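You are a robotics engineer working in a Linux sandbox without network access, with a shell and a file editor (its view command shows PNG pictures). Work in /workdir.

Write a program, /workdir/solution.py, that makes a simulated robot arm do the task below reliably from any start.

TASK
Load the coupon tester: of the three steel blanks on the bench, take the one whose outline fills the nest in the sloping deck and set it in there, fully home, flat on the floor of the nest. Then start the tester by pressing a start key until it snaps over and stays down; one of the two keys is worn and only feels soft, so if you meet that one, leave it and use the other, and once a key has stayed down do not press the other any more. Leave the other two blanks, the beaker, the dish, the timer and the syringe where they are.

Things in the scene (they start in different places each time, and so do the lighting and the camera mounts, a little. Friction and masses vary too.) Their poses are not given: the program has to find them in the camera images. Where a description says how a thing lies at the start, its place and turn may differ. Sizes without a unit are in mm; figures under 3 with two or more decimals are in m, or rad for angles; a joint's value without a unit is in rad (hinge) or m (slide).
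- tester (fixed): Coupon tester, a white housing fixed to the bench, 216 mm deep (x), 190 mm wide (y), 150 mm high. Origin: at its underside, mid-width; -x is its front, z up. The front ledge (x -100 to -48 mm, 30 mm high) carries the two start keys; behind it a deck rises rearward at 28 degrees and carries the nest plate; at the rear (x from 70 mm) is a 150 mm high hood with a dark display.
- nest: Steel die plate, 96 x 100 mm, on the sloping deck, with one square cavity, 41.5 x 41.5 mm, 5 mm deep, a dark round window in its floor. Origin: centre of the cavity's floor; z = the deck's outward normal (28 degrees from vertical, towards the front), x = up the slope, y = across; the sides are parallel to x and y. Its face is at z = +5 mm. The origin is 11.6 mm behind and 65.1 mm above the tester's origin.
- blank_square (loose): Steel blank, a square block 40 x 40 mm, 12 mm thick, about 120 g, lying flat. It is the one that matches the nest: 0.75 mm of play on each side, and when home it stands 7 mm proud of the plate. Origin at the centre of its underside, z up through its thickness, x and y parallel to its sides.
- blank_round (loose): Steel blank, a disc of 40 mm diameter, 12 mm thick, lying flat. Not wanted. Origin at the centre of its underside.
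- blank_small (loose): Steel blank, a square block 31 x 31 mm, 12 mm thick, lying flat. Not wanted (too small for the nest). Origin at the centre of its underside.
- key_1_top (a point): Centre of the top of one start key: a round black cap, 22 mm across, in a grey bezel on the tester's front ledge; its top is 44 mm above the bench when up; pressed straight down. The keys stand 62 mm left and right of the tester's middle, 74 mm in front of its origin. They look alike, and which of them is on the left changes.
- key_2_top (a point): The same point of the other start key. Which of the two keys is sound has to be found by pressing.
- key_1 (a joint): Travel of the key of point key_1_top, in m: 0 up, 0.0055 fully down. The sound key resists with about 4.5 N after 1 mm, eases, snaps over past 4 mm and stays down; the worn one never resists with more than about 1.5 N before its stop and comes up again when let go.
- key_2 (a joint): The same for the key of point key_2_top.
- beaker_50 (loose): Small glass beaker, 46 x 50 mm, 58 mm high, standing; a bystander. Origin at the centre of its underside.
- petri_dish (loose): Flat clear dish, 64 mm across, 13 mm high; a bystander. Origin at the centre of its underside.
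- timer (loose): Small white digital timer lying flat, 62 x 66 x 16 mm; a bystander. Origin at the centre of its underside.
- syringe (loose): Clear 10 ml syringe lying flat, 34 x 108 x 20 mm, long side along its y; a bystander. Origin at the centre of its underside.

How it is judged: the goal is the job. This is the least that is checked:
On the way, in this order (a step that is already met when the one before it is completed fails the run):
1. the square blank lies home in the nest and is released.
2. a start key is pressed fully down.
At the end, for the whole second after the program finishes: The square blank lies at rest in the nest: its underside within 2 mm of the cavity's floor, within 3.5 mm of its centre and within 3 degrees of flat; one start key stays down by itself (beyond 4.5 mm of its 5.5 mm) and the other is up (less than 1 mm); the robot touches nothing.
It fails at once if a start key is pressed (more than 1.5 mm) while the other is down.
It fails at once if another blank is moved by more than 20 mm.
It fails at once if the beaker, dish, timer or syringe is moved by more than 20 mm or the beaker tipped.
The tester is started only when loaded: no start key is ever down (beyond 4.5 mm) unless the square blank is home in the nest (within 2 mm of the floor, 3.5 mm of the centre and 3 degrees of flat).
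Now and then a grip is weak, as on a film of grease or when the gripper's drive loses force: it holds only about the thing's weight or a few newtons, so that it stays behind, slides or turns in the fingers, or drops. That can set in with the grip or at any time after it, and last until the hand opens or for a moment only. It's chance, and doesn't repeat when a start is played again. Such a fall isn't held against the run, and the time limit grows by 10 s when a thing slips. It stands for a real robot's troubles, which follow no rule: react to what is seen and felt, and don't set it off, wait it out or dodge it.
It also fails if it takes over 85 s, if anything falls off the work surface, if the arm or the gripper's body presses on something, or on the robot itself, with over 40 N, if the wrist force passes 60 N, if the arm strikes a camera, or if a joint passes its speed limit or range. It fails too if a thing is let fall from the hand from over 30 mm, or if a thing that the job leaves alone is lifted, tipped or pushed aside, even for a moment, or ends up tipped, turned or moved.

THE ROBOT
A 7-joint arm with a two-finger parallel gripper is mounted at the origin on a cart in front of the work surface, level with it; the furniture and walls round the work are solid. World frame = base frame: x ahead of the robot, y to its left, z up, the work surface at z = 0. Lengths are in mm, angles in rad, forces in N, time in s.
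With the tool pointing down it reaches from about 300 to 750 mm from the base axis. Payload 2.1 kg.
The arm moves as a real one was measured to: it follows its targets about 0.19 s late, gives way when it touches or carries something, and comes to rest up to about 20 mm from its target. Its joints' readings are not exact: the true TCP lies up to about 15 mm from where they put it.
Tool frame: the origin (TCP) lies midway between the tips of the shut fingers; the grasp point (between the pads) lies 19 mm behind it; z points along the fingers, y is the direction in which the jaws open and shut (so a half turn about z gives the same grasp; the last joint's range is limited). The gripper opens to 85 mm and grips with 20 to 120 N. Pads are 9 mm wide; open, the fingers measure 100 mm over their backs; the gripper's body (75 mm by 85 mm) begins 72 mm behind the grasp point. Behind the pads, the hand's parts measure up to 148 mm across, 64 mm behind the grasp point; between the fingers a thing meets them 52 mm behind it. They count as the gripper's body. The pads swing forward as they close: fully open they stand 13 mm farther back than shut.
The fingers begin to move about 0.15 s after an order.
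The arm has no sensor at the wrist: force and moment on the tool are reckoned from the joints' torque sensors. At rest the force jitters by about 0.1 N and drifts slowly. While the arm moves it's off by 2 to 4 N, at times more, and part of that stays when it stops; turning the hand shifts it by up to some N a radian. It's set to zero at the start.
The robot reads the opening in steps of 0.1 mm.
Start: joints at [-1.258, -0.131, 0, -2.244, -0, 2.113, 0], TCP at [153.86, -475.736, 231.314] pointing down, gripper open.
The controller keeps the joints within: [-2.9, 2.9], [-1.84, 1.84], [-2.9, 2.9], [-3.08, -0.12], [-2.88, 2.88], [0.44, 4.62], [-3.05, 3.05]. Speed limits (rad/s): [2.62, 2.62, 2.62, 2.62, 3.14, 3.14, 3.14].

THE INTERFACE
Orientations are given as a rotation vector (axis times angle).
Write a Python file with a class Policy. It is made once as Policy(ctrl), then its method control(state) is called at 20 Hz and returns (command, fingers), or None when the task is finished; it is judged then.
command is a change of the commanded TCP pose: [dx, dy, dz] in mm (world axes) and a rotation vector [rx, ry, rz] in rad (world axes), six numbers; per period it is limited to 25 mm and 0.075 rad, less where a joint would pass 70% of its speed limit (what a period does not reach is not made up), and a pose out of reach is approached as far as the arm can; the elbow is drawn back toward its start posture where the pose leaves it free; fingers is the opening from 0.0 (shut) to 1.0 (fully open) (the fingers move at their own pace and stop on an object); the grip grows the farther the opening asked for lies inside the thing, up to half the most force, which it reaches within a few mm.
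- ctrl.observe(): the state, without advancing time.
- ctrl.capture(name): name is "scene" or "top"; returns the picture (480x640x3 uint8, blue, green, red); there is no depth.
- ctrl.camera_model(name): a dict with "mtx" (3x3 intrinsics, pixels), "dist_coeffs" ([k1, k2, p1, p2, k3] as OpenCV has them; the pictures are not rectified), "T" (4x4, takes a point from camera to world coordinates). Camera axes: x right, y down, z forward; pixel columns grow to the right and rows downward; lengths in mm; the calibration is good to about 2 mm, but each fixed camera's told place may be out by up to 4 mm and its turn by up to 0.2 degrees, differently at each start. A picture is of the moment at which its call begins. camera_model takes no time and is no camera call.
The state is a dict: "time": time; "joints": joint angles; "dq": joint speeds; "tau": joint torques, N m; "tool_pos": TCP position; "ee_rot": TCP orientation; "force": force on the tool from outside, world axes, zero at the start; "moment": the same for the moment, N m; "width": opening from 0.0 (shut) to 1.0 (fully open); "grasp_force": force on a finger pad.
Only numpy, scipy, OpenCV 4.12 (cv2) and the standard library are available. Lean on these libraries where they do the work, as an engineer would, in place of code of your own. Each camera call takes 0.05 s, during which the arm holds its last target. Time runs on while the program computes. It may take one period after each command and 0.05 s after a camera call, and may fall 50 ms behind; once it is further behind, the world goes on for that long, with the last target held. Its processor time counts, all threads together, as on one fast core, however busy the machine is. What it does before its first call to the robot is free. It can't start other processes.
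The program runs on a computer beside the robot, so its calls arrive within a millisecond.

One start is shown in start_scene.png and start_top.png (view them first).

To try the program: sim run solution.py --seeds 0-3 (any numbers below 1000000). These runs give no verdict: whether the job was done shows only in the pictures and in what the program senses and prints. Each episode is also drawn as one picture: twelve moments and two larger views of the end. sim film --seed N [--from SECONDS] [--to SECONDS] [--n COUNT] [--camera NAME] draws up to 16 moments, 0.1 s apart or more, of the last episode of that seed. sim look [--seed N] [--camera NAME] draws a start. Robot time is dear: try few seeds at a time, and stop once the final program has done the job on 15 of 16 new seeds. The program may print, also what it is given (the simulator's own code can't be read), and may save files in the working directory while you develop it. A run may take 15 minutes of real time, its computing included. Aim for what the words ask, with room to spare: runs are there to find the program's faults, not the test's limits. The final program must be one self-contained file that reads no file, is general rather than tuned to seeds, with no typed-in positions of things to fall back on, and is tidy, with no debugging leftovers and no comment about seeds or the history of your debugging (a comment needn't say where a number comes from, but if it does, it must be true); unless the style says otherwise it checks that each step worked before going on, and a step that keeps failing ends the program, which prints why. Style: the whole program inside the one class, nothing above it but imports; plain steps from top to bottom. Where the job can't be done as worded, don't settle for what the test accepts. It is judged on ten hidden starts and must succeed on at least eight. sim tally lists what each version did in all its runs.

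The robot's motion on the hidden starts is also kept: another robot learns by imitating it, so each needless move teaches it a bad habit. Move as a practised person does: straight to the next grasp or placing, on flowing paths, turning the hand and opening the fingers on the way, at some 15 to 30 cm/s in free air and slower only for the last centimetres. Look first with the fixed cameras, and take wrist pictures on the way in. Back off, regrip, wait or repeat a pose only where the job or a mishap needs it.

View /workdir/start_scene.png

View /workdir/start_top.png

```bash
cd /workdir; ls -la; sim --help; sim run --help; sim look --help; sim film --help; python3 -V; nproc
```

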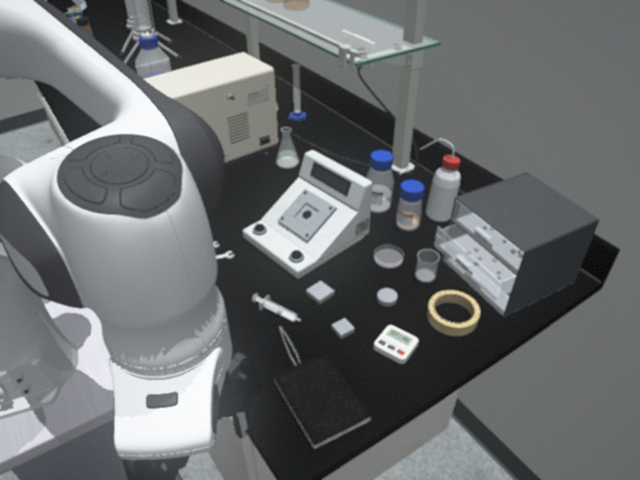

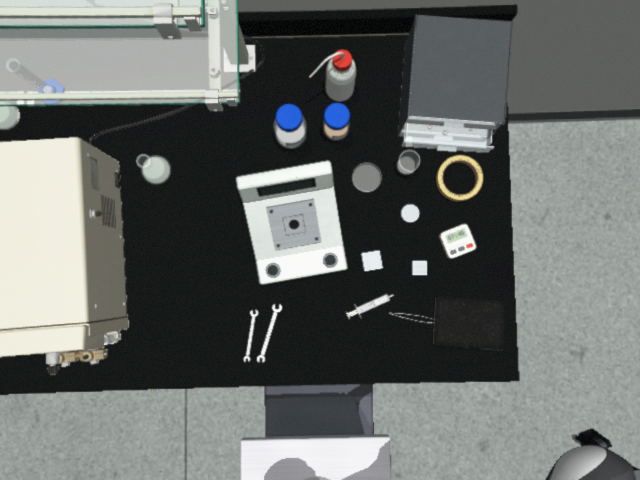

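```text
total 924
drwxr-xr-x  3 agent agent   4096 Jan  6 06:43 .
drwxr-xr-x 23 root  root    4096 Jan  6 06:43 ..
drwxr-xr-x  2 agent agent   4096 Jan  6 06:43 pics
-rw-r--r--  1 agent agent 475257 Jan  1  1970 start_scene.png
-rw-r--r--  1 agent agent 454003 Jan  1  1970 start_top.png
usage: sim [-h] {run,look,film,tally} ...

positional arguments:
  {run,look,film,tally}

options:
  -h, --help            show this help message and exit
usage: sim run [-h] [--seeds SEEDS] [--film] program

positional arguments:
  program

options:
  -h, --help     show this help message and exit
  --seeds SEEDS
  --film
usage: sim look [-h] [--seed SEED] [--camera CAMERA]

options:
  -h, --help       show this help message and exit
  --seed SEED
  --camera CAMERA
usage: sim film [-h] [--seed SEED] [--from START] [--to STOP] [--n N]
                [--camera CAMERA]

options:
  -h, --help       show this help message and exit
  --seed SEED
  --from START
  --to STOP
  --n N
  --camera CAMERA
Python 3.13.15
4
```

```bash
cd /workdir; mkdir -p data; cat > grab.py <<'E'
import numpy as np, cv2, pickle, time, os
class Policy:
    def __init__(s, ctrl):
        s.c=ctrl
    def control(s, st):
        d={'st':st}
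        for n in ('top','scene'):
            d[n]=[s.c.capture(n) for _ in range(3)]; d[n+'_m']=s.c.camera_model(n)
        k=len(os.listdir('/workdir/data'))
        pickle.dump(d,open(f'/workdir/data/s{time.time_ns()}.pkl','wb'))
        np.set_printoptions(precision=4,suppress=True)
        print(st, d['top_m'], d['scene_m'])
        return None
E
time sim run grab.py --seeds 0-1; ls data pics; sim tally
```

```text
seed 0: ran (1.6 s)
  peaks (forces smoothed over 0.04 s; joint_speed as a share of its limit): {'wrist_N': 0.05, 'joint_speed': 0.0}
  printed:
    {'time': 0.0, 'joints': array([-1.258 , -0.1259,  0.    , -2.2435, -0.    ,  2.1126,  0.    ]), 'dq': array([-0.0037, -0.0009, -0.0032,  0.0004,  0.0016,  0.0051, -0.0002]), 'tau': array([ -0.0316, -27.3193,  -0.1195,  23.5629,   0.6844,   2.5111,
             0.0616]), 'tool_pos': array([ 153.7346, -475.3394,  228.8178]), 'ee_rot': array([-2.538 ,  1.8466,  0.0063]), 'force': array([0., 0., 0.]), 'moment': array([-0.0043, -0.0028, -0.0064]), 'grasp_force': 0.0, 'width': 1.0001170960187353} {'mtx': array([[628.2871,   0.    , 323.1375],
           [  0.    , 628.2871, 244.3839],
           [  0.    ,   0.    ,   1.    ]]), 'dist_coeffs': array([0.0761, 0.    , 0.    , 0.    , 0.    ]), 'T': array([[   0.0041,   -0.9986,    0.0532,  497.2063],
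           [  -1.    ,   -0.0042,   -0.0014,   -7.7609],
           [   0.0016,   -0.0532,   -0.9986, 1381.3503],
           [   0.    ,    0.    ,    0.    ,    1.    ]])} {'mtx': array([[524.6574,   0.    , 310.7535],
           [  0.    , 524.6574, 243.9646],
           [  0.    ,   0.    ,   1.    ]]), 'dist_coeffs': array([-0.1008,  0.    ,  0.    ,  0.    ,  0.    ]), 'T': array([[   0.8426,   -0.3507,    0.4087,  101.6621],
           [  -0.538 ,   -0.5131,    0.6688, -758.472 ],
           [  -0.0248,   -0.7834,   -0.621 ,  736.0168],
           [   0.    ,    0.    ,    0.    ,    1.    ]])}
seed 1: ran (1.6 s)
  peaks (forces smoothed over 0.04 s; joint_speed as a share of its limit): {'wrist_N': 0.05, 'joint_speed': 0.0}
  printed:
    {'time': 0.0, 'joints': array([-1.258 , -0.1259,  0.    , -2.2435,  0.    ,  2.1126, -0.    ]), 'dq': array([-0.0032,  0.0005,  0.0037,  0.0036,  0.0021,  0.0023,  0.0009]), 'tau': array([ -0.0271, -27.2854,  -0.1032,  23.6033,   0.7146,   2.5241,
             0.0611]), 'tool_pos': array([ 153.7344, -475.3421,  228.8114]), 'ee_rot': array([-2.538 ,  1.8466,  0.0063]), 'force': array([0., 0., 0.]), 'moment': array([ 0.0063, -0.0145,  0.0043]), 'grasp_force': 0.0, 'width': 1.0001170960187353} {'mtx': array([[628.2871,   0.    , 323.1375],
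           [  0.    , 628.2871, 244.3839],
           [  0.    ,   0.    ,   1.    ]]), 'dist_coeffs': array([0.0761, 0.    , 0.    , 0.    , 0.    ]), 'T': array([[  -0.0194,   -0.9994,    0.0284,  499.4561],
           [  -0.9998,    0.0192,   -0.0078,  -19.2064],
           [   0.0073,   -0.0286,   -0.9996, 1378.4545],
           [   0.    ,    0.    ,    0.    ,    1.    ]])} {'mtx': array([[524.6574,   0.    , 310.7535],
           [  0.    , 524.6574, 243.9646],
           [  0.    ,   0.    ,   1.    ]]), 'dist_coeffs': array([-0.1008,  0.    ,  0.    ,  0.    ,  0.    ]), 'T': array([[   0.8433,   -0.3337,    0.4214,  116.968 ],
           [  -0.5375,   -0.5203,    0.6636, -740.6714],
           [  -0.0022,   -0.7861,   -0.6181,  740.6013],
           [   0.    ,    0.    ,    0.    ,    1.    ]])}
2 run
data:
s1799217882813473676.pkl
s1799217883043559585.pkl

pics:
version 1, grab.py: 2 runs, on seeds 0-1; peak wrist force 0 N, highest fall 0 mm, largest shift of a thing to be left alone 0 mm
The program as it stands hasn't run.

real	0m22.510s
user	0m0.047s
sys	0m0.015s
```

```bash
cd /workdir; time sim run grab.py --seeds 2-15 | grep -c ran; ls data pics; cat > mont.py <<'E'
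import pickle,glob,cv2,numpy as np
D=[pickle.load(open(f,'rb')) for f in sorted(glob.glob('data/*.pkl'))]
for n in ('top','scene'):
    ims=[d[n][0] for d in D]
    for k in range(2):
        if n=='top': a=[i[60:400,100:560] for i in ims[k*8:k*8+8]]
        else: a=[i[80:420,140:600] for i in ims[k*8:k*8+8]]
        cv2.imwrite(f'm_{n}{k}.png',np.vstack([np.hstack(a[:4]),np.hstack(a[4:])]))
print(np.std(D[0]['top'][0].astype(float)-D[0]['top'][1])/1.414)
E
python3 mont.py
```

View /workdir/m_top0.png

View /workdir/m_top1.png

View /workdir/m_scene0.png

```text
14
data:
s1799217882813473676.pkl
s1799217883043559585.pkl
s1799217905062817732.pkl
s1799217905265168608.pkl
s1799217906763406210.pkl
s1799217907641214463.pkl
s1799217918595753833.pkl
s1799217919562351420.pkl
s1799217922288907156.pkl
s1799217924153467501.pkl
s1799217929218290819.pkl
s1799217929282708466.pkl
s1799217932596913070.pkl
s1799217935219409374.pkl
s1799217937418883030.pkl
s1799217938286666408.pkl

pics:
1.759363487227865

real	0m46.172s
user	0m0.040s
sys	0m0.015s
```

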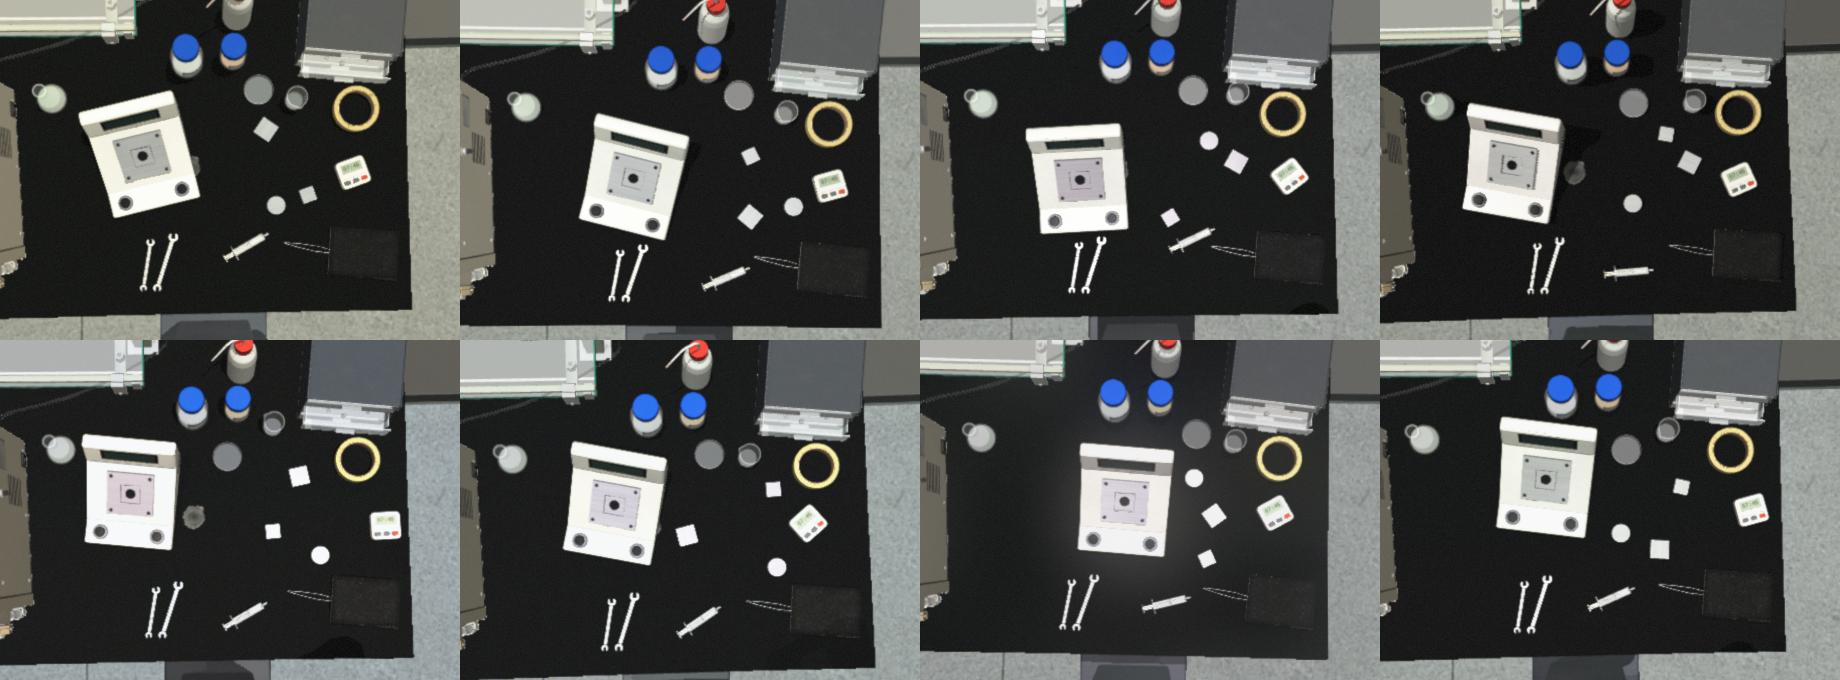

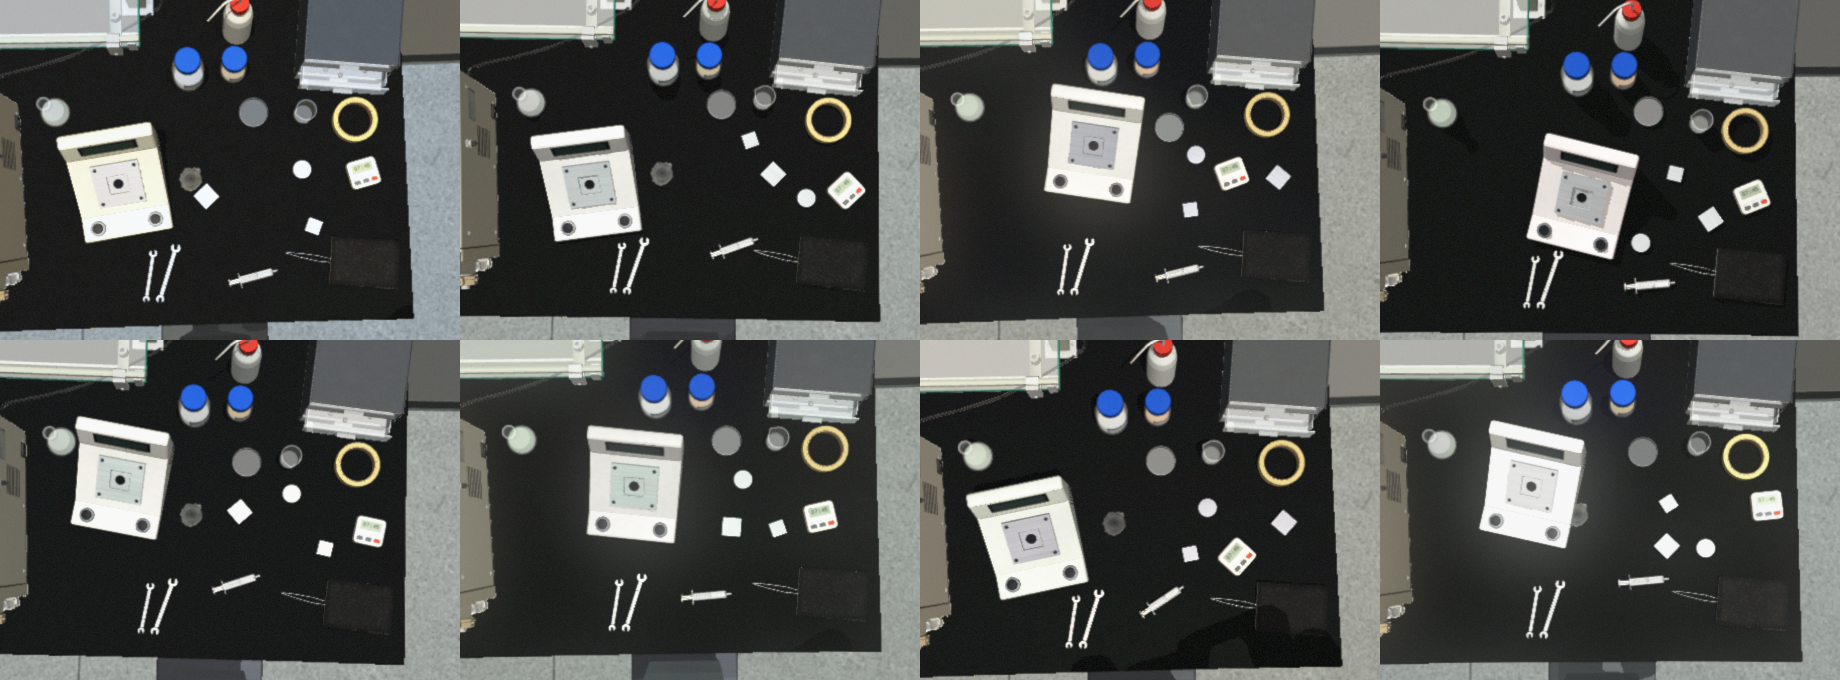

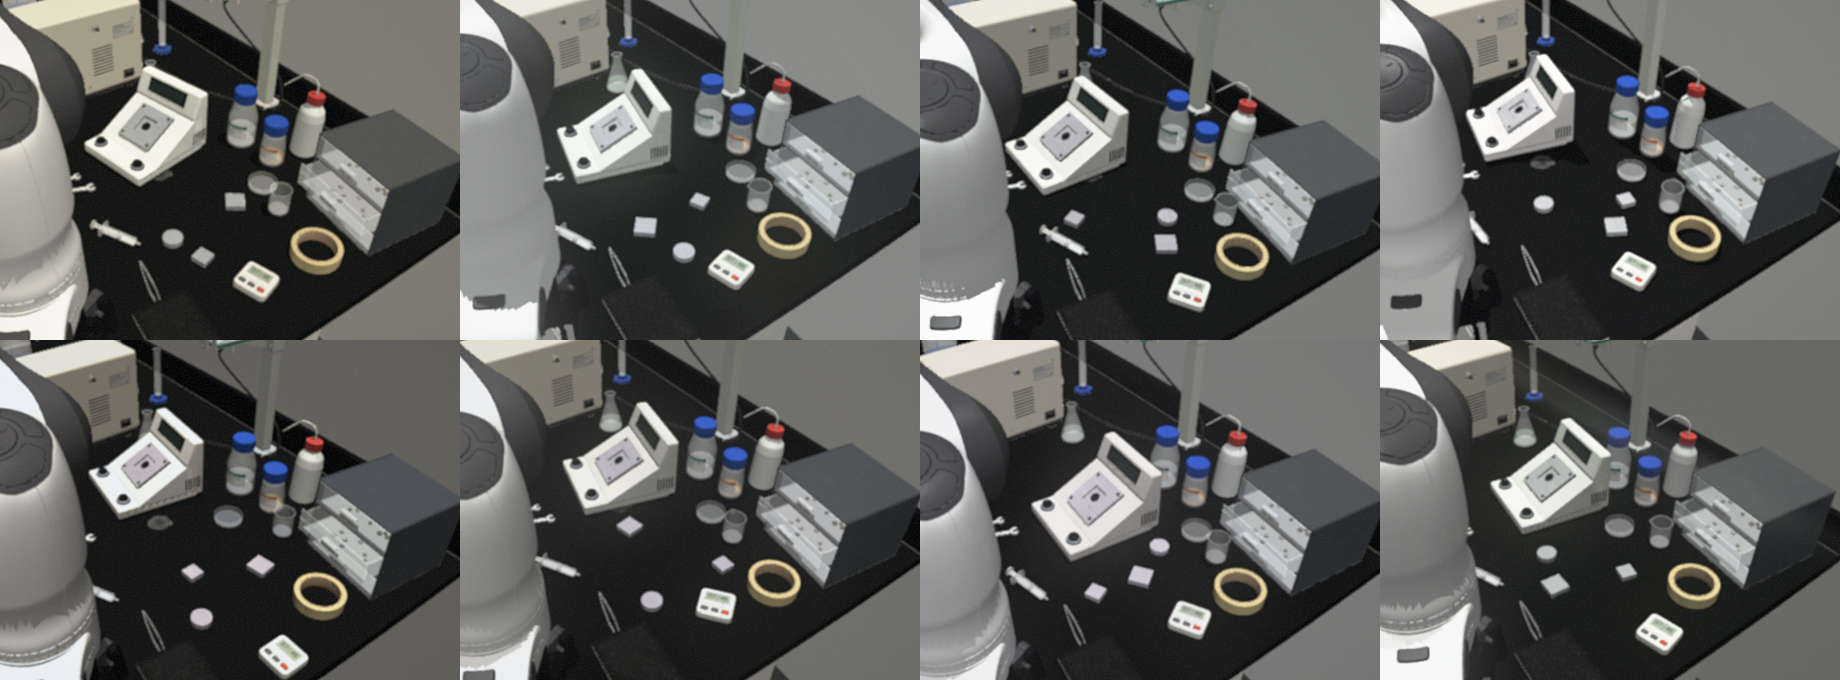

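```bash
cd /workdir; cat > z.py <<'E'
import pickle,glob,cv2,numpy as np
D=[pickle.load(open(f,'rb')) for f in sorted(glob.glob('data/*.pkl'))]
d=D[2]
a=np.mean(d['top'],0).astype(np.uint8)[160:320,200:470]
b=np.mean(d['scene'],0).astype(np.uint8)[145:345,200:470]
cv2.imwrite('z.png',cv2.resize(np.vstack([a,b]),None,fx=4,fy=4,interpolation=cv2.INTER_CUBIC))
E
python3 z.py; sim look --help; sim look --seed 0 --camera xx
```

View /workdir/z.png

```text
usage: sim look [-h] [--seed SEED] [--camera CAMERA]

options:
  -h, --help       show this help message and exit
  --seed SEED
  --camera CAMERA
refused: cameras: scene, top
```

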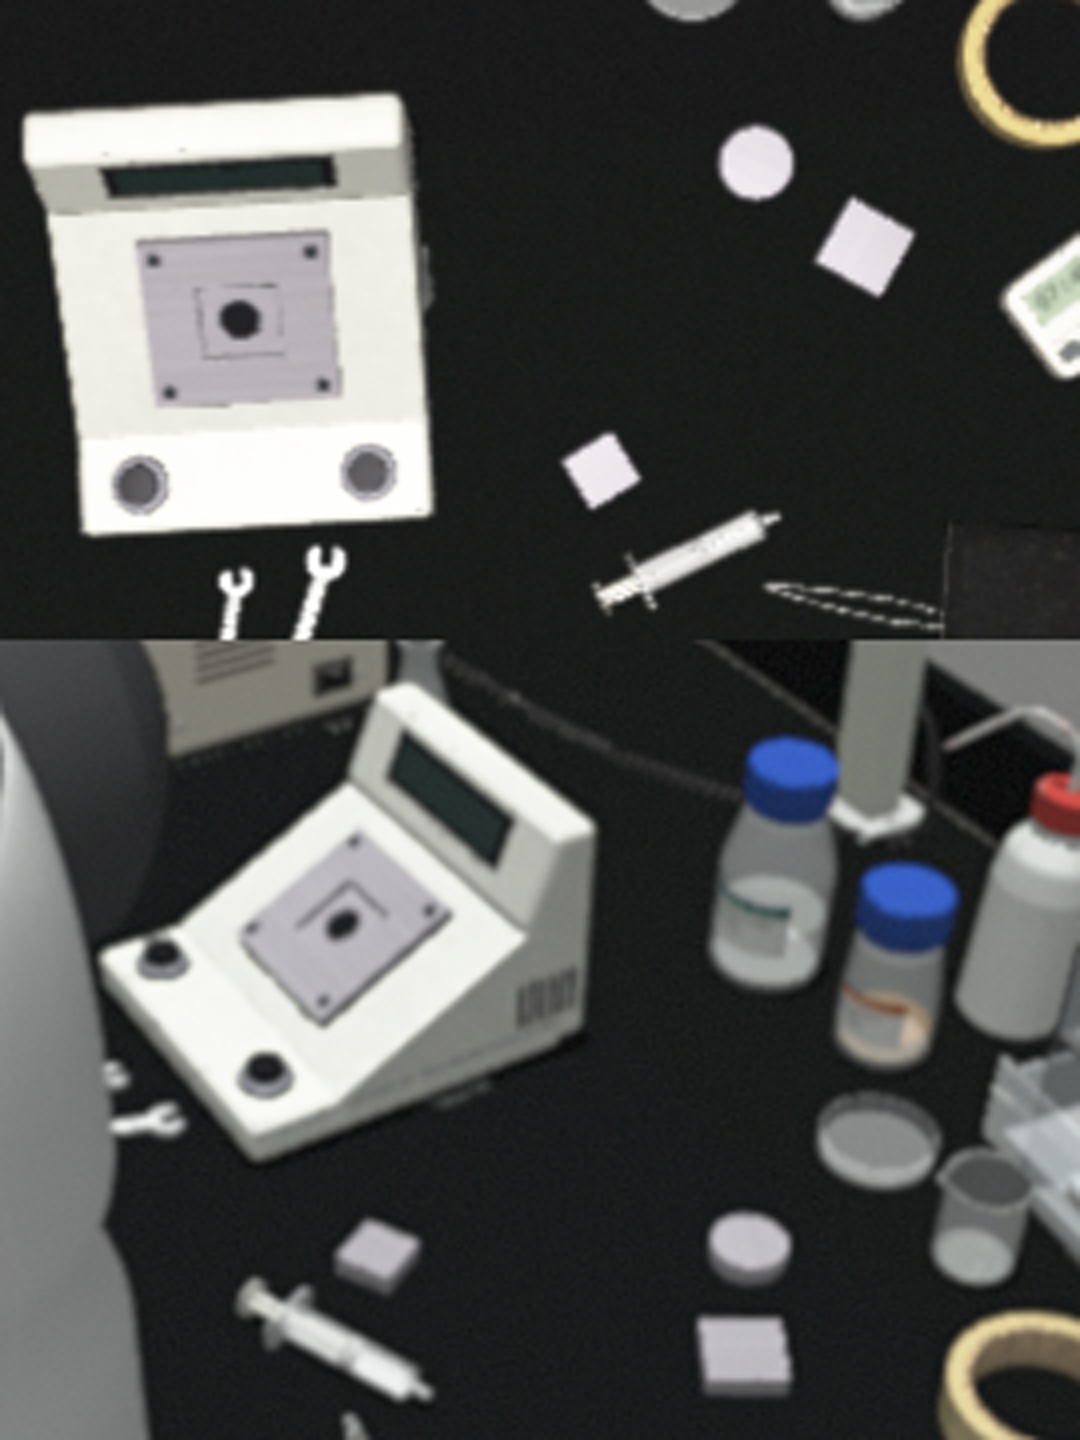

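```bash
cd /workdir; cat > vis.py <<'E'
import pickle,glob,cv2,numpy as np
from scipy.spatial.transform import Rotation as Rot
from scipy.optimize import least_squares
from scipy.ndimage import map_coordinates
np.set_printoptions(precision=2,suppress=True,linewidth=170)
def load(): return [pickle.load(open(f,'rb')) for f in sorted(glob.glob('data/*.pkl'))]
def proj(m,P):
    P=np.asarray(P,float); T=m['T']; c=(P-T[:3,3])@T[:3,:3]; x=c[...,:2]/c[...,2:]
    x=x*(1+m['dist_coeffs'][0]*(x**2).sum(-1,keepdims=True))
    return x*m['mtx'][0,0]+m['mtx'][:2,2]
def back(m,uv,z):
    x=cv2.undistortPoints(np.asarray(uv,float).reshape(-1,1,2),m['mtx'],m['dist_coeffs']).reshape(-1,2)
    r=np.c_[x,np.ones(len(x))]@m['T'][:3,:3].T; o=m['T'][:3,3]
    return o+r*((z-o[2])/r[:,2])[:,None]
def gray(ims): return np.mean(ims,(0,3)).astype(np.float32)
def blobs(m,g):
    mask=(g>110).astype(np.uint8)
    cs,h=cv2.findContours(mask,cv2.RETR_CCOMP,cv2.CHAIN_APPROX_NONE)
    out=[]
    for c,hh in zip(cs,h[0]):
        if hh[3]>=0 or len(c)<30 or len(c)>130: continue
        P=back(m,c[:,0],12)[:,:2].astype(np.float32)
        (x,y),(a,b),ang=cv2.minAreaRect(P)
        out.append((x,y,a,b,ang,cv2.contourArea(P)/(a*b+1e-6)))
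    return np.array(out)
def coarse(m,g):
    cs,h=cv2.findContours((g>125).astype(np.uint8),cv2.RETR_CCOMP,cv2.CHAIN_APPROX_NONE)
    H=[]
    for c,hh in zip(cs,h[0]):
        a=cv2.contourArea(c)
        if hh[3]>=0 and 40<a<260:
            M=cv2.moments(c); H.append((M['m10']/M['m00'],M['m01']/M['m00']))
    K=back(m,H,42)[:,:2]; W=back(m,H,65.1)[:,:2]
    best=(1e9,)
    for i in range(len(H)):
        for j in range(len(H)):
            d=K[i]-K[j]
            if i==j or abs(np.linalg.norm(d)-124)>10: continue
            ey=d/np.linalg.norm(d); ex=np.array([ey[1],-ey[0]]); o=(K[i]+K[j])/2+74*ex
            e=np.linalg.norm(W-(o+11.6*ex),axis=1).min()+abs(np.linalg.norm(d)-124)
            if e<best[0]: best=(e,o[0],o[1],np.arctan2(ex[1],ex[0]))
    return best
if __name__=='__main__':
    D=load(); tiles=[]
    for d in D:
        g=gray(d['top']); b=blobs(d['top_m'],g)
        b=b[(b[:,2:4].min(1)>25)&(b[:,2:4].max(1)<48)&(b[:,5]>.7)]
        c=coarse(d['top_m'],g)
        print(np.array(c), '\n',b)
        R=Rot.from_rotvec([0,0,c[3]]).as_matrix(); Rn=R@Rot.from_rotvec([0,-np.radians(28),0]).as_matrix()
        o=np.array([c[1],c[2],0])+R@[11.6,0,65.1]
        u,v=np.meshgrid(np.arange(120,-120,-.5),np.arange(100,-140,-.5))
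        P=np.stack([v,u,u*0+5],-1)@Rn.T+o
        uv=proj(d['top_m'],P).astype(np.float32)
        tiles.append(cv2.remap(g,uv[...,0],uv[...,1],cv2.INTER_CUBIC))
    t=np.mean(tiles,0); cv2.imwrite('z.png',cv2.resize(t,None,fx=2,fy=2))
E
python3 vis.py
```

View /workdir/z.png

```text
[  0.86 588.67 136.28   0.23] 
 [[ 492.41 -143.96   39.12   36.93   88.91    0.79]
 [ 513.17 -212.78   30.89   31.68   17.35    0.89]
 [ 657.68 -125.21   39.95   41.19   55.13    0.91]
 [ 719.39 -191.28   41.39   34.95   88.83    0.7 ]
 [ 842.28  -58.87   47.76   47.83   25.5     0.77]]
[  1.46 569.18  97.82  -0.24] 
 [[ 501.19 -154.94   40.73   41.29   50.26    0.92]
 [ 524.1  -248.7    38.97   39.18   89.7     0.77]
 [ 634.   -155.59   31.41   32.31   26.48    0.9 ]]
[  1.05 549.58 112.89   0.04] 
 [[ 477.13  -79.39   31.74   32.44   32.91    0.89]
 [ 598.52 -226.55   41.21   41.74   59.45    0.91]
 [ 646.5  -167.2    37.55   39.95   89.14    0.8 ]]
[  3.82 586.67 170.82  -0.21] 
 [[ 510.43  -86.26   37.68   35.44   88.33    0.84]
 [ 597.54 -214.78   40.54   39.86   61.54    0.92]
 [ 662.77 -164.99   32.13   31.24   78.72    0.88]
 [ 728.09 -225.49   35.51   33.58   88.11    0.85]
 [ 849.    -59.81   44.72   44.94   88.24    0.76]]
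[  0.32 615.43 174.04  -0.11] 
 [[ 375.35  426.38   26.85   36.93   10.04    0.71]
 [ 489.55 -238.34   39.79   37.55   88.99    0.8 ]
 [ 544.32 -134.71   32.33   32.35    5.03    0.89]
 [ 665.96 -196.17   41.54   41.41   11.48    0.9 ]
 [ 777.64 -141.04   40.26   33.84   88.87    0.77]]
[  1.08 608.29 113.55  -0.21] 
 [[ 478.2  -230.59   38.97   38.84   88.26    0.78]
 [ 553.68  -38.87   41.12   41.64   12.26    0.9 ]
 [ 648.36 -230.59   32.21   32.18    2.57    0.88]
 [ 718.73 -176.72   34.94   37.38   87.99    0.8 ]]
[  0.69 584.93  10.69  -0.06] 
 [[ 373.93  426.15   26.54   38.54    9.2     0.74]
 [ 478.27 -173.24   32.4    32.57   25.27    0.88]
 [ 574.43 -187.46   41.44   41.91   36.85    0.92]
 [ 657.1  -142.36   37.97   39.99    1.23    0.81]
 [ 734.08 -226.62   38.95   36.54   84.71    0.75]]
[  1.26 629.37  75.42  -0.13] 
 [[ 491.72 -167.     39.16   41.17   88.81    0.92]
 [ 527.86  -82.88   39.13   36.92   89.06    0.81]
 [ 626.41 -217.87   31.92   31.98   76.38    0.88]
 [ 744.98 -185.88   37.6    37.67   13.01    0.75]]
[  0.42 557.42 188.6    0.14] 
 [[ 467.56 -227.81   32.48   32.7    69.32    0.88]
 [ 539.72    5.51   40.57   42.06   43.43    0.94]
 [ 593.07 -206.54   37.57   40.     87.98    0.81]]
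[  0.99 543.95 190.81   0.13] 
 [[ 380.48  429.28   27.93   34.64    2.2     0.77]
 [ 534.16 -277.42   37.45   39.4     0.6     0.8 ]
 [ 585.42 -205.15   40.45   40.97   45.59    0.95]
 [ 661.21 -153.76   32.43   32.28   19.03    0.89]]
[  0.42 625.89  63.7   -0.18] 
 [[ 494.62 -146.31   31.69   32.1     6.48    0.87]
 [ 560.55 -344.29   40.77   40.98   48.36    0.92]
 [ 615.92 -162.83   37.95   38.09   88.18    0.82]]
[  2.69 531.43  26.37  -0.23] 
 [[ 450.13 -101.11   36.52   38.92    0.59    0.83]
 [ 502.9  -252.78   40.4    41.35   34.15    0.92]
 [ 601.32 -176.13   32.15   32.36   76.42    0.88]
 [ 842.23  -62.51   46.71   46.19    0.43    0.79]]
[  1.13 635.08 196.56  -0.16] 
 [[ 375.3   431.31   27.15   38.05    7.54    0.75]
 [ 512.83 -255.47   32.2    32.32   77.37    0.89]
 [ 590.06  -64.86   41.61   41.88   41.89    0.92]
 [ 632.29 -179.45   39.96   39.94   27.6     0.77]]
[  0.39 614.28  87.64  -0.12] 
 [[ 532.57 -220.43   32.47   32.49   19.09    0.89]
 [ 538.09 -120.53   41.37   41.49   84.42    0.9 ]
 [ 640.8  -147.46   37.04   39.4    88.8     0.82]]
[  1.53 534.81 213.45   0.18] 
 [[ 507.95 -118.56   31.82   31.88    9.72    0.89]
 [ 570.23 -323.08   41.24   41.33   46.83    0.92]
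 [ 607.39 -158.94   39.1    39.39   88.34    0.78]]
[  0.4  622.5  137.81  -0.23] 
 [[ 504.26 -235.69   39.31   39.76   44.55    0.77]
 [ 509.05 -151.92   39.58   39.89   44.54    0.99]
 [ 601.28 -156.58   32.42   32.46   31.22    0.9 ]]
[ WARN:0@1.865] global loadsave.cpp:1063 imwrite_ Unsupported depth image for selected encoder is fallbacked to CV_8U.
```

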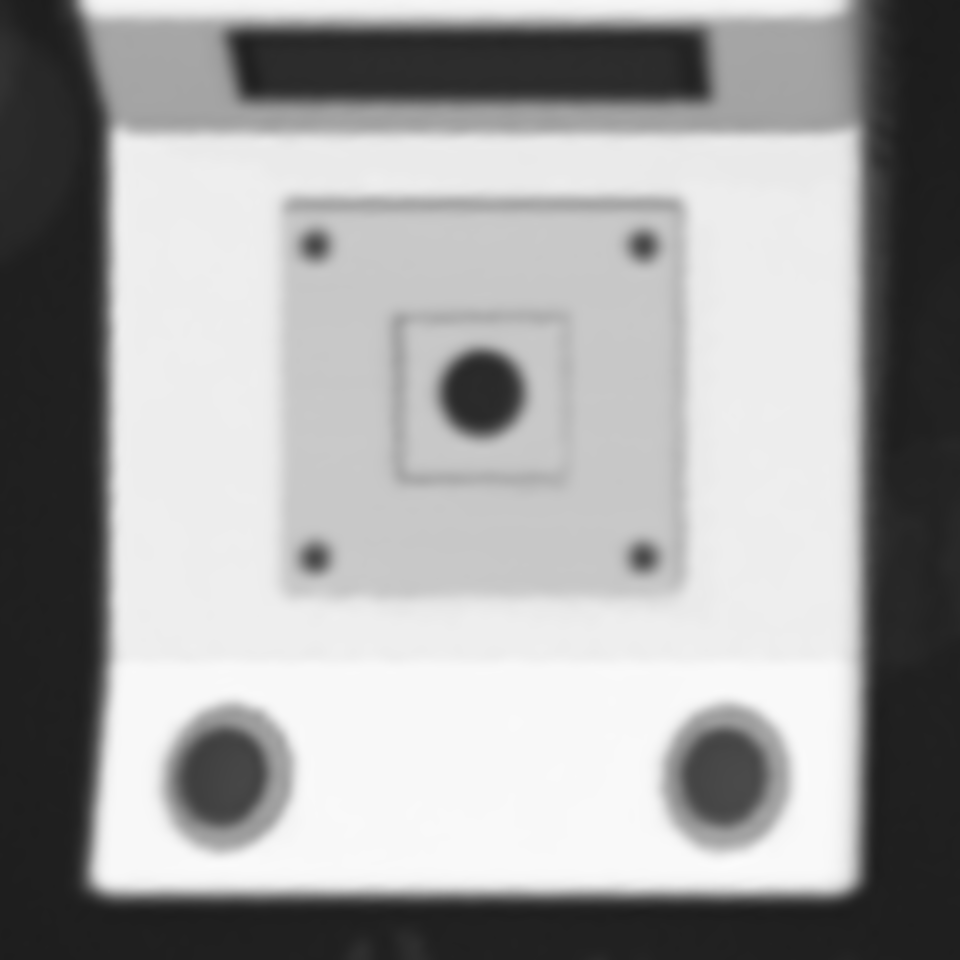

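```bash
cd /workdir; mkdir -p log; python3 - <<'E'
v=open('vis.py').read().split("if __name__")[0]
open('exp1.py','w').write(v+'''
import time
class Policy:
    def __init__(s,c):
        s.c=c; s.L=[]; s.P={}; s.g=s.run(); s.f=1.0
        s.M={n:c.camera_model(n) for n in('top','scene')}
    def control(s,st):
        s.st=st
        if not s.L: s.p=np.array([153.86,-475.736,231.314]); s.R=Rot.from_rotvec(st['ee_rot'])
        s.L.append(dict(st,cp=s.p.copy(),cr=s.R.as_rotvec(),f=s.f))
        try: p,R=next(s.g)
        except StopIteration:
            pickle.dump((s.L,s.P,s.M,s.info),open(f'/workdir/log/e{time.time_ns()}.pkl','wb')); return None
        cmd=np.r_[p-s.p,(R*s.R.inv()).as_rotvec()]; s.p=np.array(p); s.R=R
        return cmd,s.f
    def pic(s,k):
        s.P[k]=dict(st=s.c.observe(),**{n:[s.c.capture(n)] for n in s.M})
        print(k,s.st['time'],s.st['tool_pos'],s.st['tool_pos']-s.p,np.degrees((Rot.from_rotvec(s.st['ee_rot'])*s.R.inv()).as_rotvec()),s.st['force'],s.st['width']*85,s.st['grasp_force'])
    def mv(s,p,R,T,w=0):
        p0,R0=s.p,s.R; r=(R*R0.inv()).as_rotvec(); n=int(T*20)
        for i in range(1,n+1):
            t=i/n; a=t**3*(10-15*t+6*t*t)
            yield p0+a*(p-p0),Rot.from_rotvec(a*r)*R0
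        for i in range(int(w*20)): yield s.p,s.R
    def touch(s,d,F,v=8):
        f0=s.st['force']
        for i in range(160):
            if -(s.st['force']-f0)@d>F: return
            yield s.p+d*v/20,s.R
    def run(s):
        s.pic('start'); g=gray(s.P['start']['top']); m=s.M['top']
        b=blobs(m,g); b=b[(b[:,2:4].min(1)>38)&(b[:,2:4].max(1)<44)&(b[:,5]>.86)][0]
        c=coarse(m,g); s.info=(b,c)
        yaw=np.radians((b[4]+45)%90-45); print(b,c)
        dn=Rot.from_rotvec([np.pi,0,0]); Rg=Rot.from_rotvec([0,0,yaw])*dn
        Rt=Rot.from_rotvec([0,0,c[3]]); Rn=Rt*Rot.from_rotvec([0,-np.radians(28),0]); o=np.array([c[1],c[2],0])+Rt.apply([11.6,0,65.1])
        yield from s.mv(np.array([b[0],b[1],130]),Rg,2.5,.5); s.pic('h130')
        s.f=.8
        yield from s.mv(np.array([b[0],b[1],40]),Rg,1,1); s.pic('h40')
        yield from s.touch(np.array([0,0,-1.]),8); yield from s.mv(s.p,s.R,.05,.5); s.pic('touch')
        yield from s.mv(s.p+[0,0,12],s.R,.5,.5); s.pic('up')
        s.f=.3; yield from s.mv(s.p,s.R,.05,1.2); s.pic('grip')
        yield from s.mv(s.p+[0,0,130],s.R,1,.5); s.pic('lift')
        n=Rn.apply([0,0,1])
        yield from s.mv(o+n*90,Rn*dn,2,.5); s.pic('n90')
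        yield from s.mv(o+n*35,Rn*dn,1,1); s.pic('n35')
        for ax in np.eye(3):
            d=Rn.apply(ax)
            for sg in (1,-1):
                for i in range(30): yield s.p+d*sg*.4,s.R
                yield from s.mv(s.p,s.R,.05,.6); s.pic(f'sw{ax.argmax()}{sg}')
        yield from s.touch(-n,12); yield from s.mv(s.p,s.R,.05,.5); s.pic('ntouch')
        yield from s.mv(s.p+n*30,s.R,1,.5); s.pic('end')
''')
E
sim run exp1.py --seeds 0-1; ls pics log
```

```text
seed 0: ran (43.35 s)
  peaks (forces smoothed over 0.04 s; joint_speed as a share of its limit): {'wrist_N': 15.61, 'joint_speed': 0.33}
  printed:
    start 0.0 [ 153.73 -475.34  228.82] [-0.13  0.4  -2.5 ] [0. 0. 0.] [0. 0. 0.] 85.0099531615925 0.0
    [ 501.19 -154.94   40.73   41.29   50.26    0.92] (np.float64(1.2901129824592992), np.float64(569.2423377137645), np.float64(97.88977645577661), np.float64(-0.24346589067319854))
    h130 3.1 [ 494.52 -151.74  126.71] [-6.68  3.2  -3.29] [0.7  0.16 0.5 ] [-2.5   0.55 -1.27] 85.0099531615925 0.0
    h40 5.2 [ 497.59 -154.2    33.96] [-3.61  0.74 -6.04] [0.39 0.55 0.8 ] [-5.25 -0.45 -1.11] 68.007962529274 0.0
    touch 12.3 [ 496.72 -154.66   -3.77] [-4.48  0.27  7.83] [-0.22  0.57 -0.15] [-7.31  0.96  7.59] 68.007962529274 3.6154073678335408
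    up 13.4 [ 496.75 -154.68   -3.69] [-4.44  0.26 -4.09] [-0.24  0.57 -0.19] [-7.23  0.88  5.8 ] 68.007962529274 2.6075191915151663
    grip 14.75 [ 500.47 -155.35    1.94] [-0.72 -0.41  1.54] [-0.35 -0.03 -0.42] [-4.91  1.26  3.93] 39.81662763466042 2.987046335474588
    lift 16.35 [ 504.99 -158.95  126.12] [ 3.8  -4.01 -4.28] [-1.09 -0.76 -0.52] [-4.26  1.59 -1.35] 25.43032786885246 0.0
    n90 18.95 [536.   103.31 138.25] [-3.5  -1.97 -6.32] [-0.44  0.95  0.29] [-4.64 -2.9  -3.08] 25.43032786885246 0.0
    n35 21.05 [558.66  95.4   91.54] [-5.89 -3.65 -4.46] [-0.79  0.71  0.29] [-4.8  -2.17 -3.49] 25.43032786885246 0.0
    sw01 23.3 [568.15  93.41  98.48] [-6.69 -3.09 -3.15] [-0.34  0.   -1.07] [-5.14 -0.45 -3.84] 25.43032786885246 0.0
    sw0-1 25.55 [565.34  96.83  93.82] [ 0.79 -2.22 -2.18] [-0.62  0.3  -0.36] [-5.1  -1.71 -3.31] 25.43032786885246 0.0
    sw11 27.8 [563.22 107.68  93.43] [-4.23 -3.02 -2.57] [-0.74  0.3   0.75] [-4.43 -2.45 -4.2 ] 25.43032786885246 0.0
    sw1-1 30.05 [565.53  96.91  93.81] [ 0.98 -2.14 -2.19] [-0.74  0.19 -0.27] [-5.21 -0.49 -4.37] 25.43032786885246 0.0
    sw21 32.3 [564.72  97.61  97.34] [ 5.63 -2.81 -9.26] [-0.47 -0.04 -0.46] [-3.94 -1.42 -3.28] 25.43032786885246 0.0
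    sw2-1 34.55 [562.81  97.39  93.48] [-1.75 -1.66 -2.52] [-0.57  0.34 -0.44] [-4.95 -1.88 -1.69] 25.43032786885246 0.0
    ntouch 40.35 [569.98  92.46  68.82] [-13.34  -1.93   9.2 ] [-0.61  0.22 -0.06] [-14.55  -1.27   8.74] 25.575644028103046 7.346342294476926
    end 41.95 [573.5   97.57  76.7 ] [ 3.84 -0.21 -9.42] [ 0.29 -0.26 -0.58] [-5.42 -0.38 -4.46] 25.43032786885246 0.0
seed 1: ran (44.11 s, 0.11 s of it while the program computed)
  peaks (forces smoothed over 0.04 s; joint_speed as a share of its limit): {'wrist_N': 13.76, 'joint_speed': 0.34}
  printed:
    start 0.0 [ 153.73 -475.34  228.81] [-0.13  0.39 -2.5 ] [0. 0. 0.] [0. 0. 0.] 85.0099531615925 0.0
    [ 657.68 -125.21   39.95   41.19   55.13    0.91] (np.float64(0.8562500614388404), np.float64(588.6675156555764), np.float64(136.28048948488103), np.float64(0.22673895780368972))
    h130 3.1 [ 656.88 -126.6   123.74] [-0.8  -1.4  -6.26] [-0.45 -1.03  0.34] [0.12 4.65 0.37] 85.0099531615925 0.0
    h40 5.2 [ 654.92 -125.58   31.6 ] [-2.76 -0.37 -8.4 ] [-0.36  0.6  -0.93] [0.84 3.08 1.14] 68.007962529274 0.0
    touch 12.8 [ 654.12 -125.51   -2.76] [-3.57 -0.3  12.84] [-0.35  0.56 -0.87] [0.54 3.34 9.91] 68.007962529274 4.433721235620851
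    up 13.9 [ 654.15 -125.52   -2.68] [-3.53 -0.31  0.92] [-0.35  0.56 -0.87] [1.09 3.37 7.86] 68.007962529274 3.382591376284836
    grip 15.25 [ 657.12 -128.68    3.7 ] [-0.57 -3.47  7.3 ] [-0.59 -0.   -1.02] [-1.09  2.51  5.78] 36.61967213114754 64.5834606933795
    lift 16.85 [ 661.43 -128.26  119.69] [ 3.75 -3.05 -6.71] [-0.92 -0.8  -1.  ] [ 1.05  3.31 -0.83] 36.61967213114754 61.681186677888036
    n90 19.45 [560.38 131.   131.7 ] [  1.58   1.61 -12.86] [ 0.33  1.35 -0.81] [ 1.26  2.81 -0.36] 36.61967213114754 61.687818467617035
    n35 21.55 [575.75 132.37  87.96] [-8.21 -2.82 -8.05] [-0.47  0.99  0.53] [-0.7   3.72  0.93] 36.61967213114754 61.687385123223066
    sw01 23.8 [587.4  136.59  95.71] [-6.88 -0.99 -5.93] [ 0.3   0.05 -0.34] [0.08 6.2  0.43] 36.61967213114754 61.68227646499872
    sw0-1 26.05 [582.8  135.92  89.53] [-1.16  0.72 -6.48] [ 0.31  0.75 -0.72] [1.83 6.65 0.27] 36.61967213114754 61.68517495505512
    sw11 28.3 [580.44 145.81  89.62] [-0.82 -1.08 -6.39] [-0.47  0.55  0.57] [ 1.07  5.45 -0.73] 36.61967213114754 61.698323814198375
    sw1-1 30.55 [582.73 136.45  89.55] [-1.23  1.25 -6.46] [ 0.04  0.68 -0.75] [-0.46  7.19  0.1 ] 36.61967213114754 61.68591398745775
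    sw21 32.8 [582.42 136.18  93.85] [  3.95   2.25 -12.74] [ 0.14  0.36 -0.77] [-1.45  6.27  0.28] 36.61967213114754 61.68477916158736
    sw2-1 35.05 [580.4  135.55  89.91] [-3.56  0.36 -6.09] [ 0.03  0.75 -0.76] [-0.99  5.13  1.59] 36.61967213114754 61.68534876778722
    ntouch 41.0 [587.3  137.06  65.09] [-16.05  -2.61   6.52] [-0.12  0.97 -0.62] [-9.17  3.82 11.63] 36.61967213114754 66.20634885242907
    end 42.6 [590.29 137.7   72.05] [  0.65   1.2  -13.  ] [ 0.07  0.34 -0.67] [-0.9   5.72 -0.34] 36.61967213114754 61.68507406488061
seed 0 drawn, picture: /workdir/pics/film_18_0.png
seed 1 drawn, picture: /workdir/pics/film_18_1.png
2 run
log:
e1799218089015378068.pkl
e1799218089864311655.pkl

pics:
film_18_0.png
film_18_1.png
```

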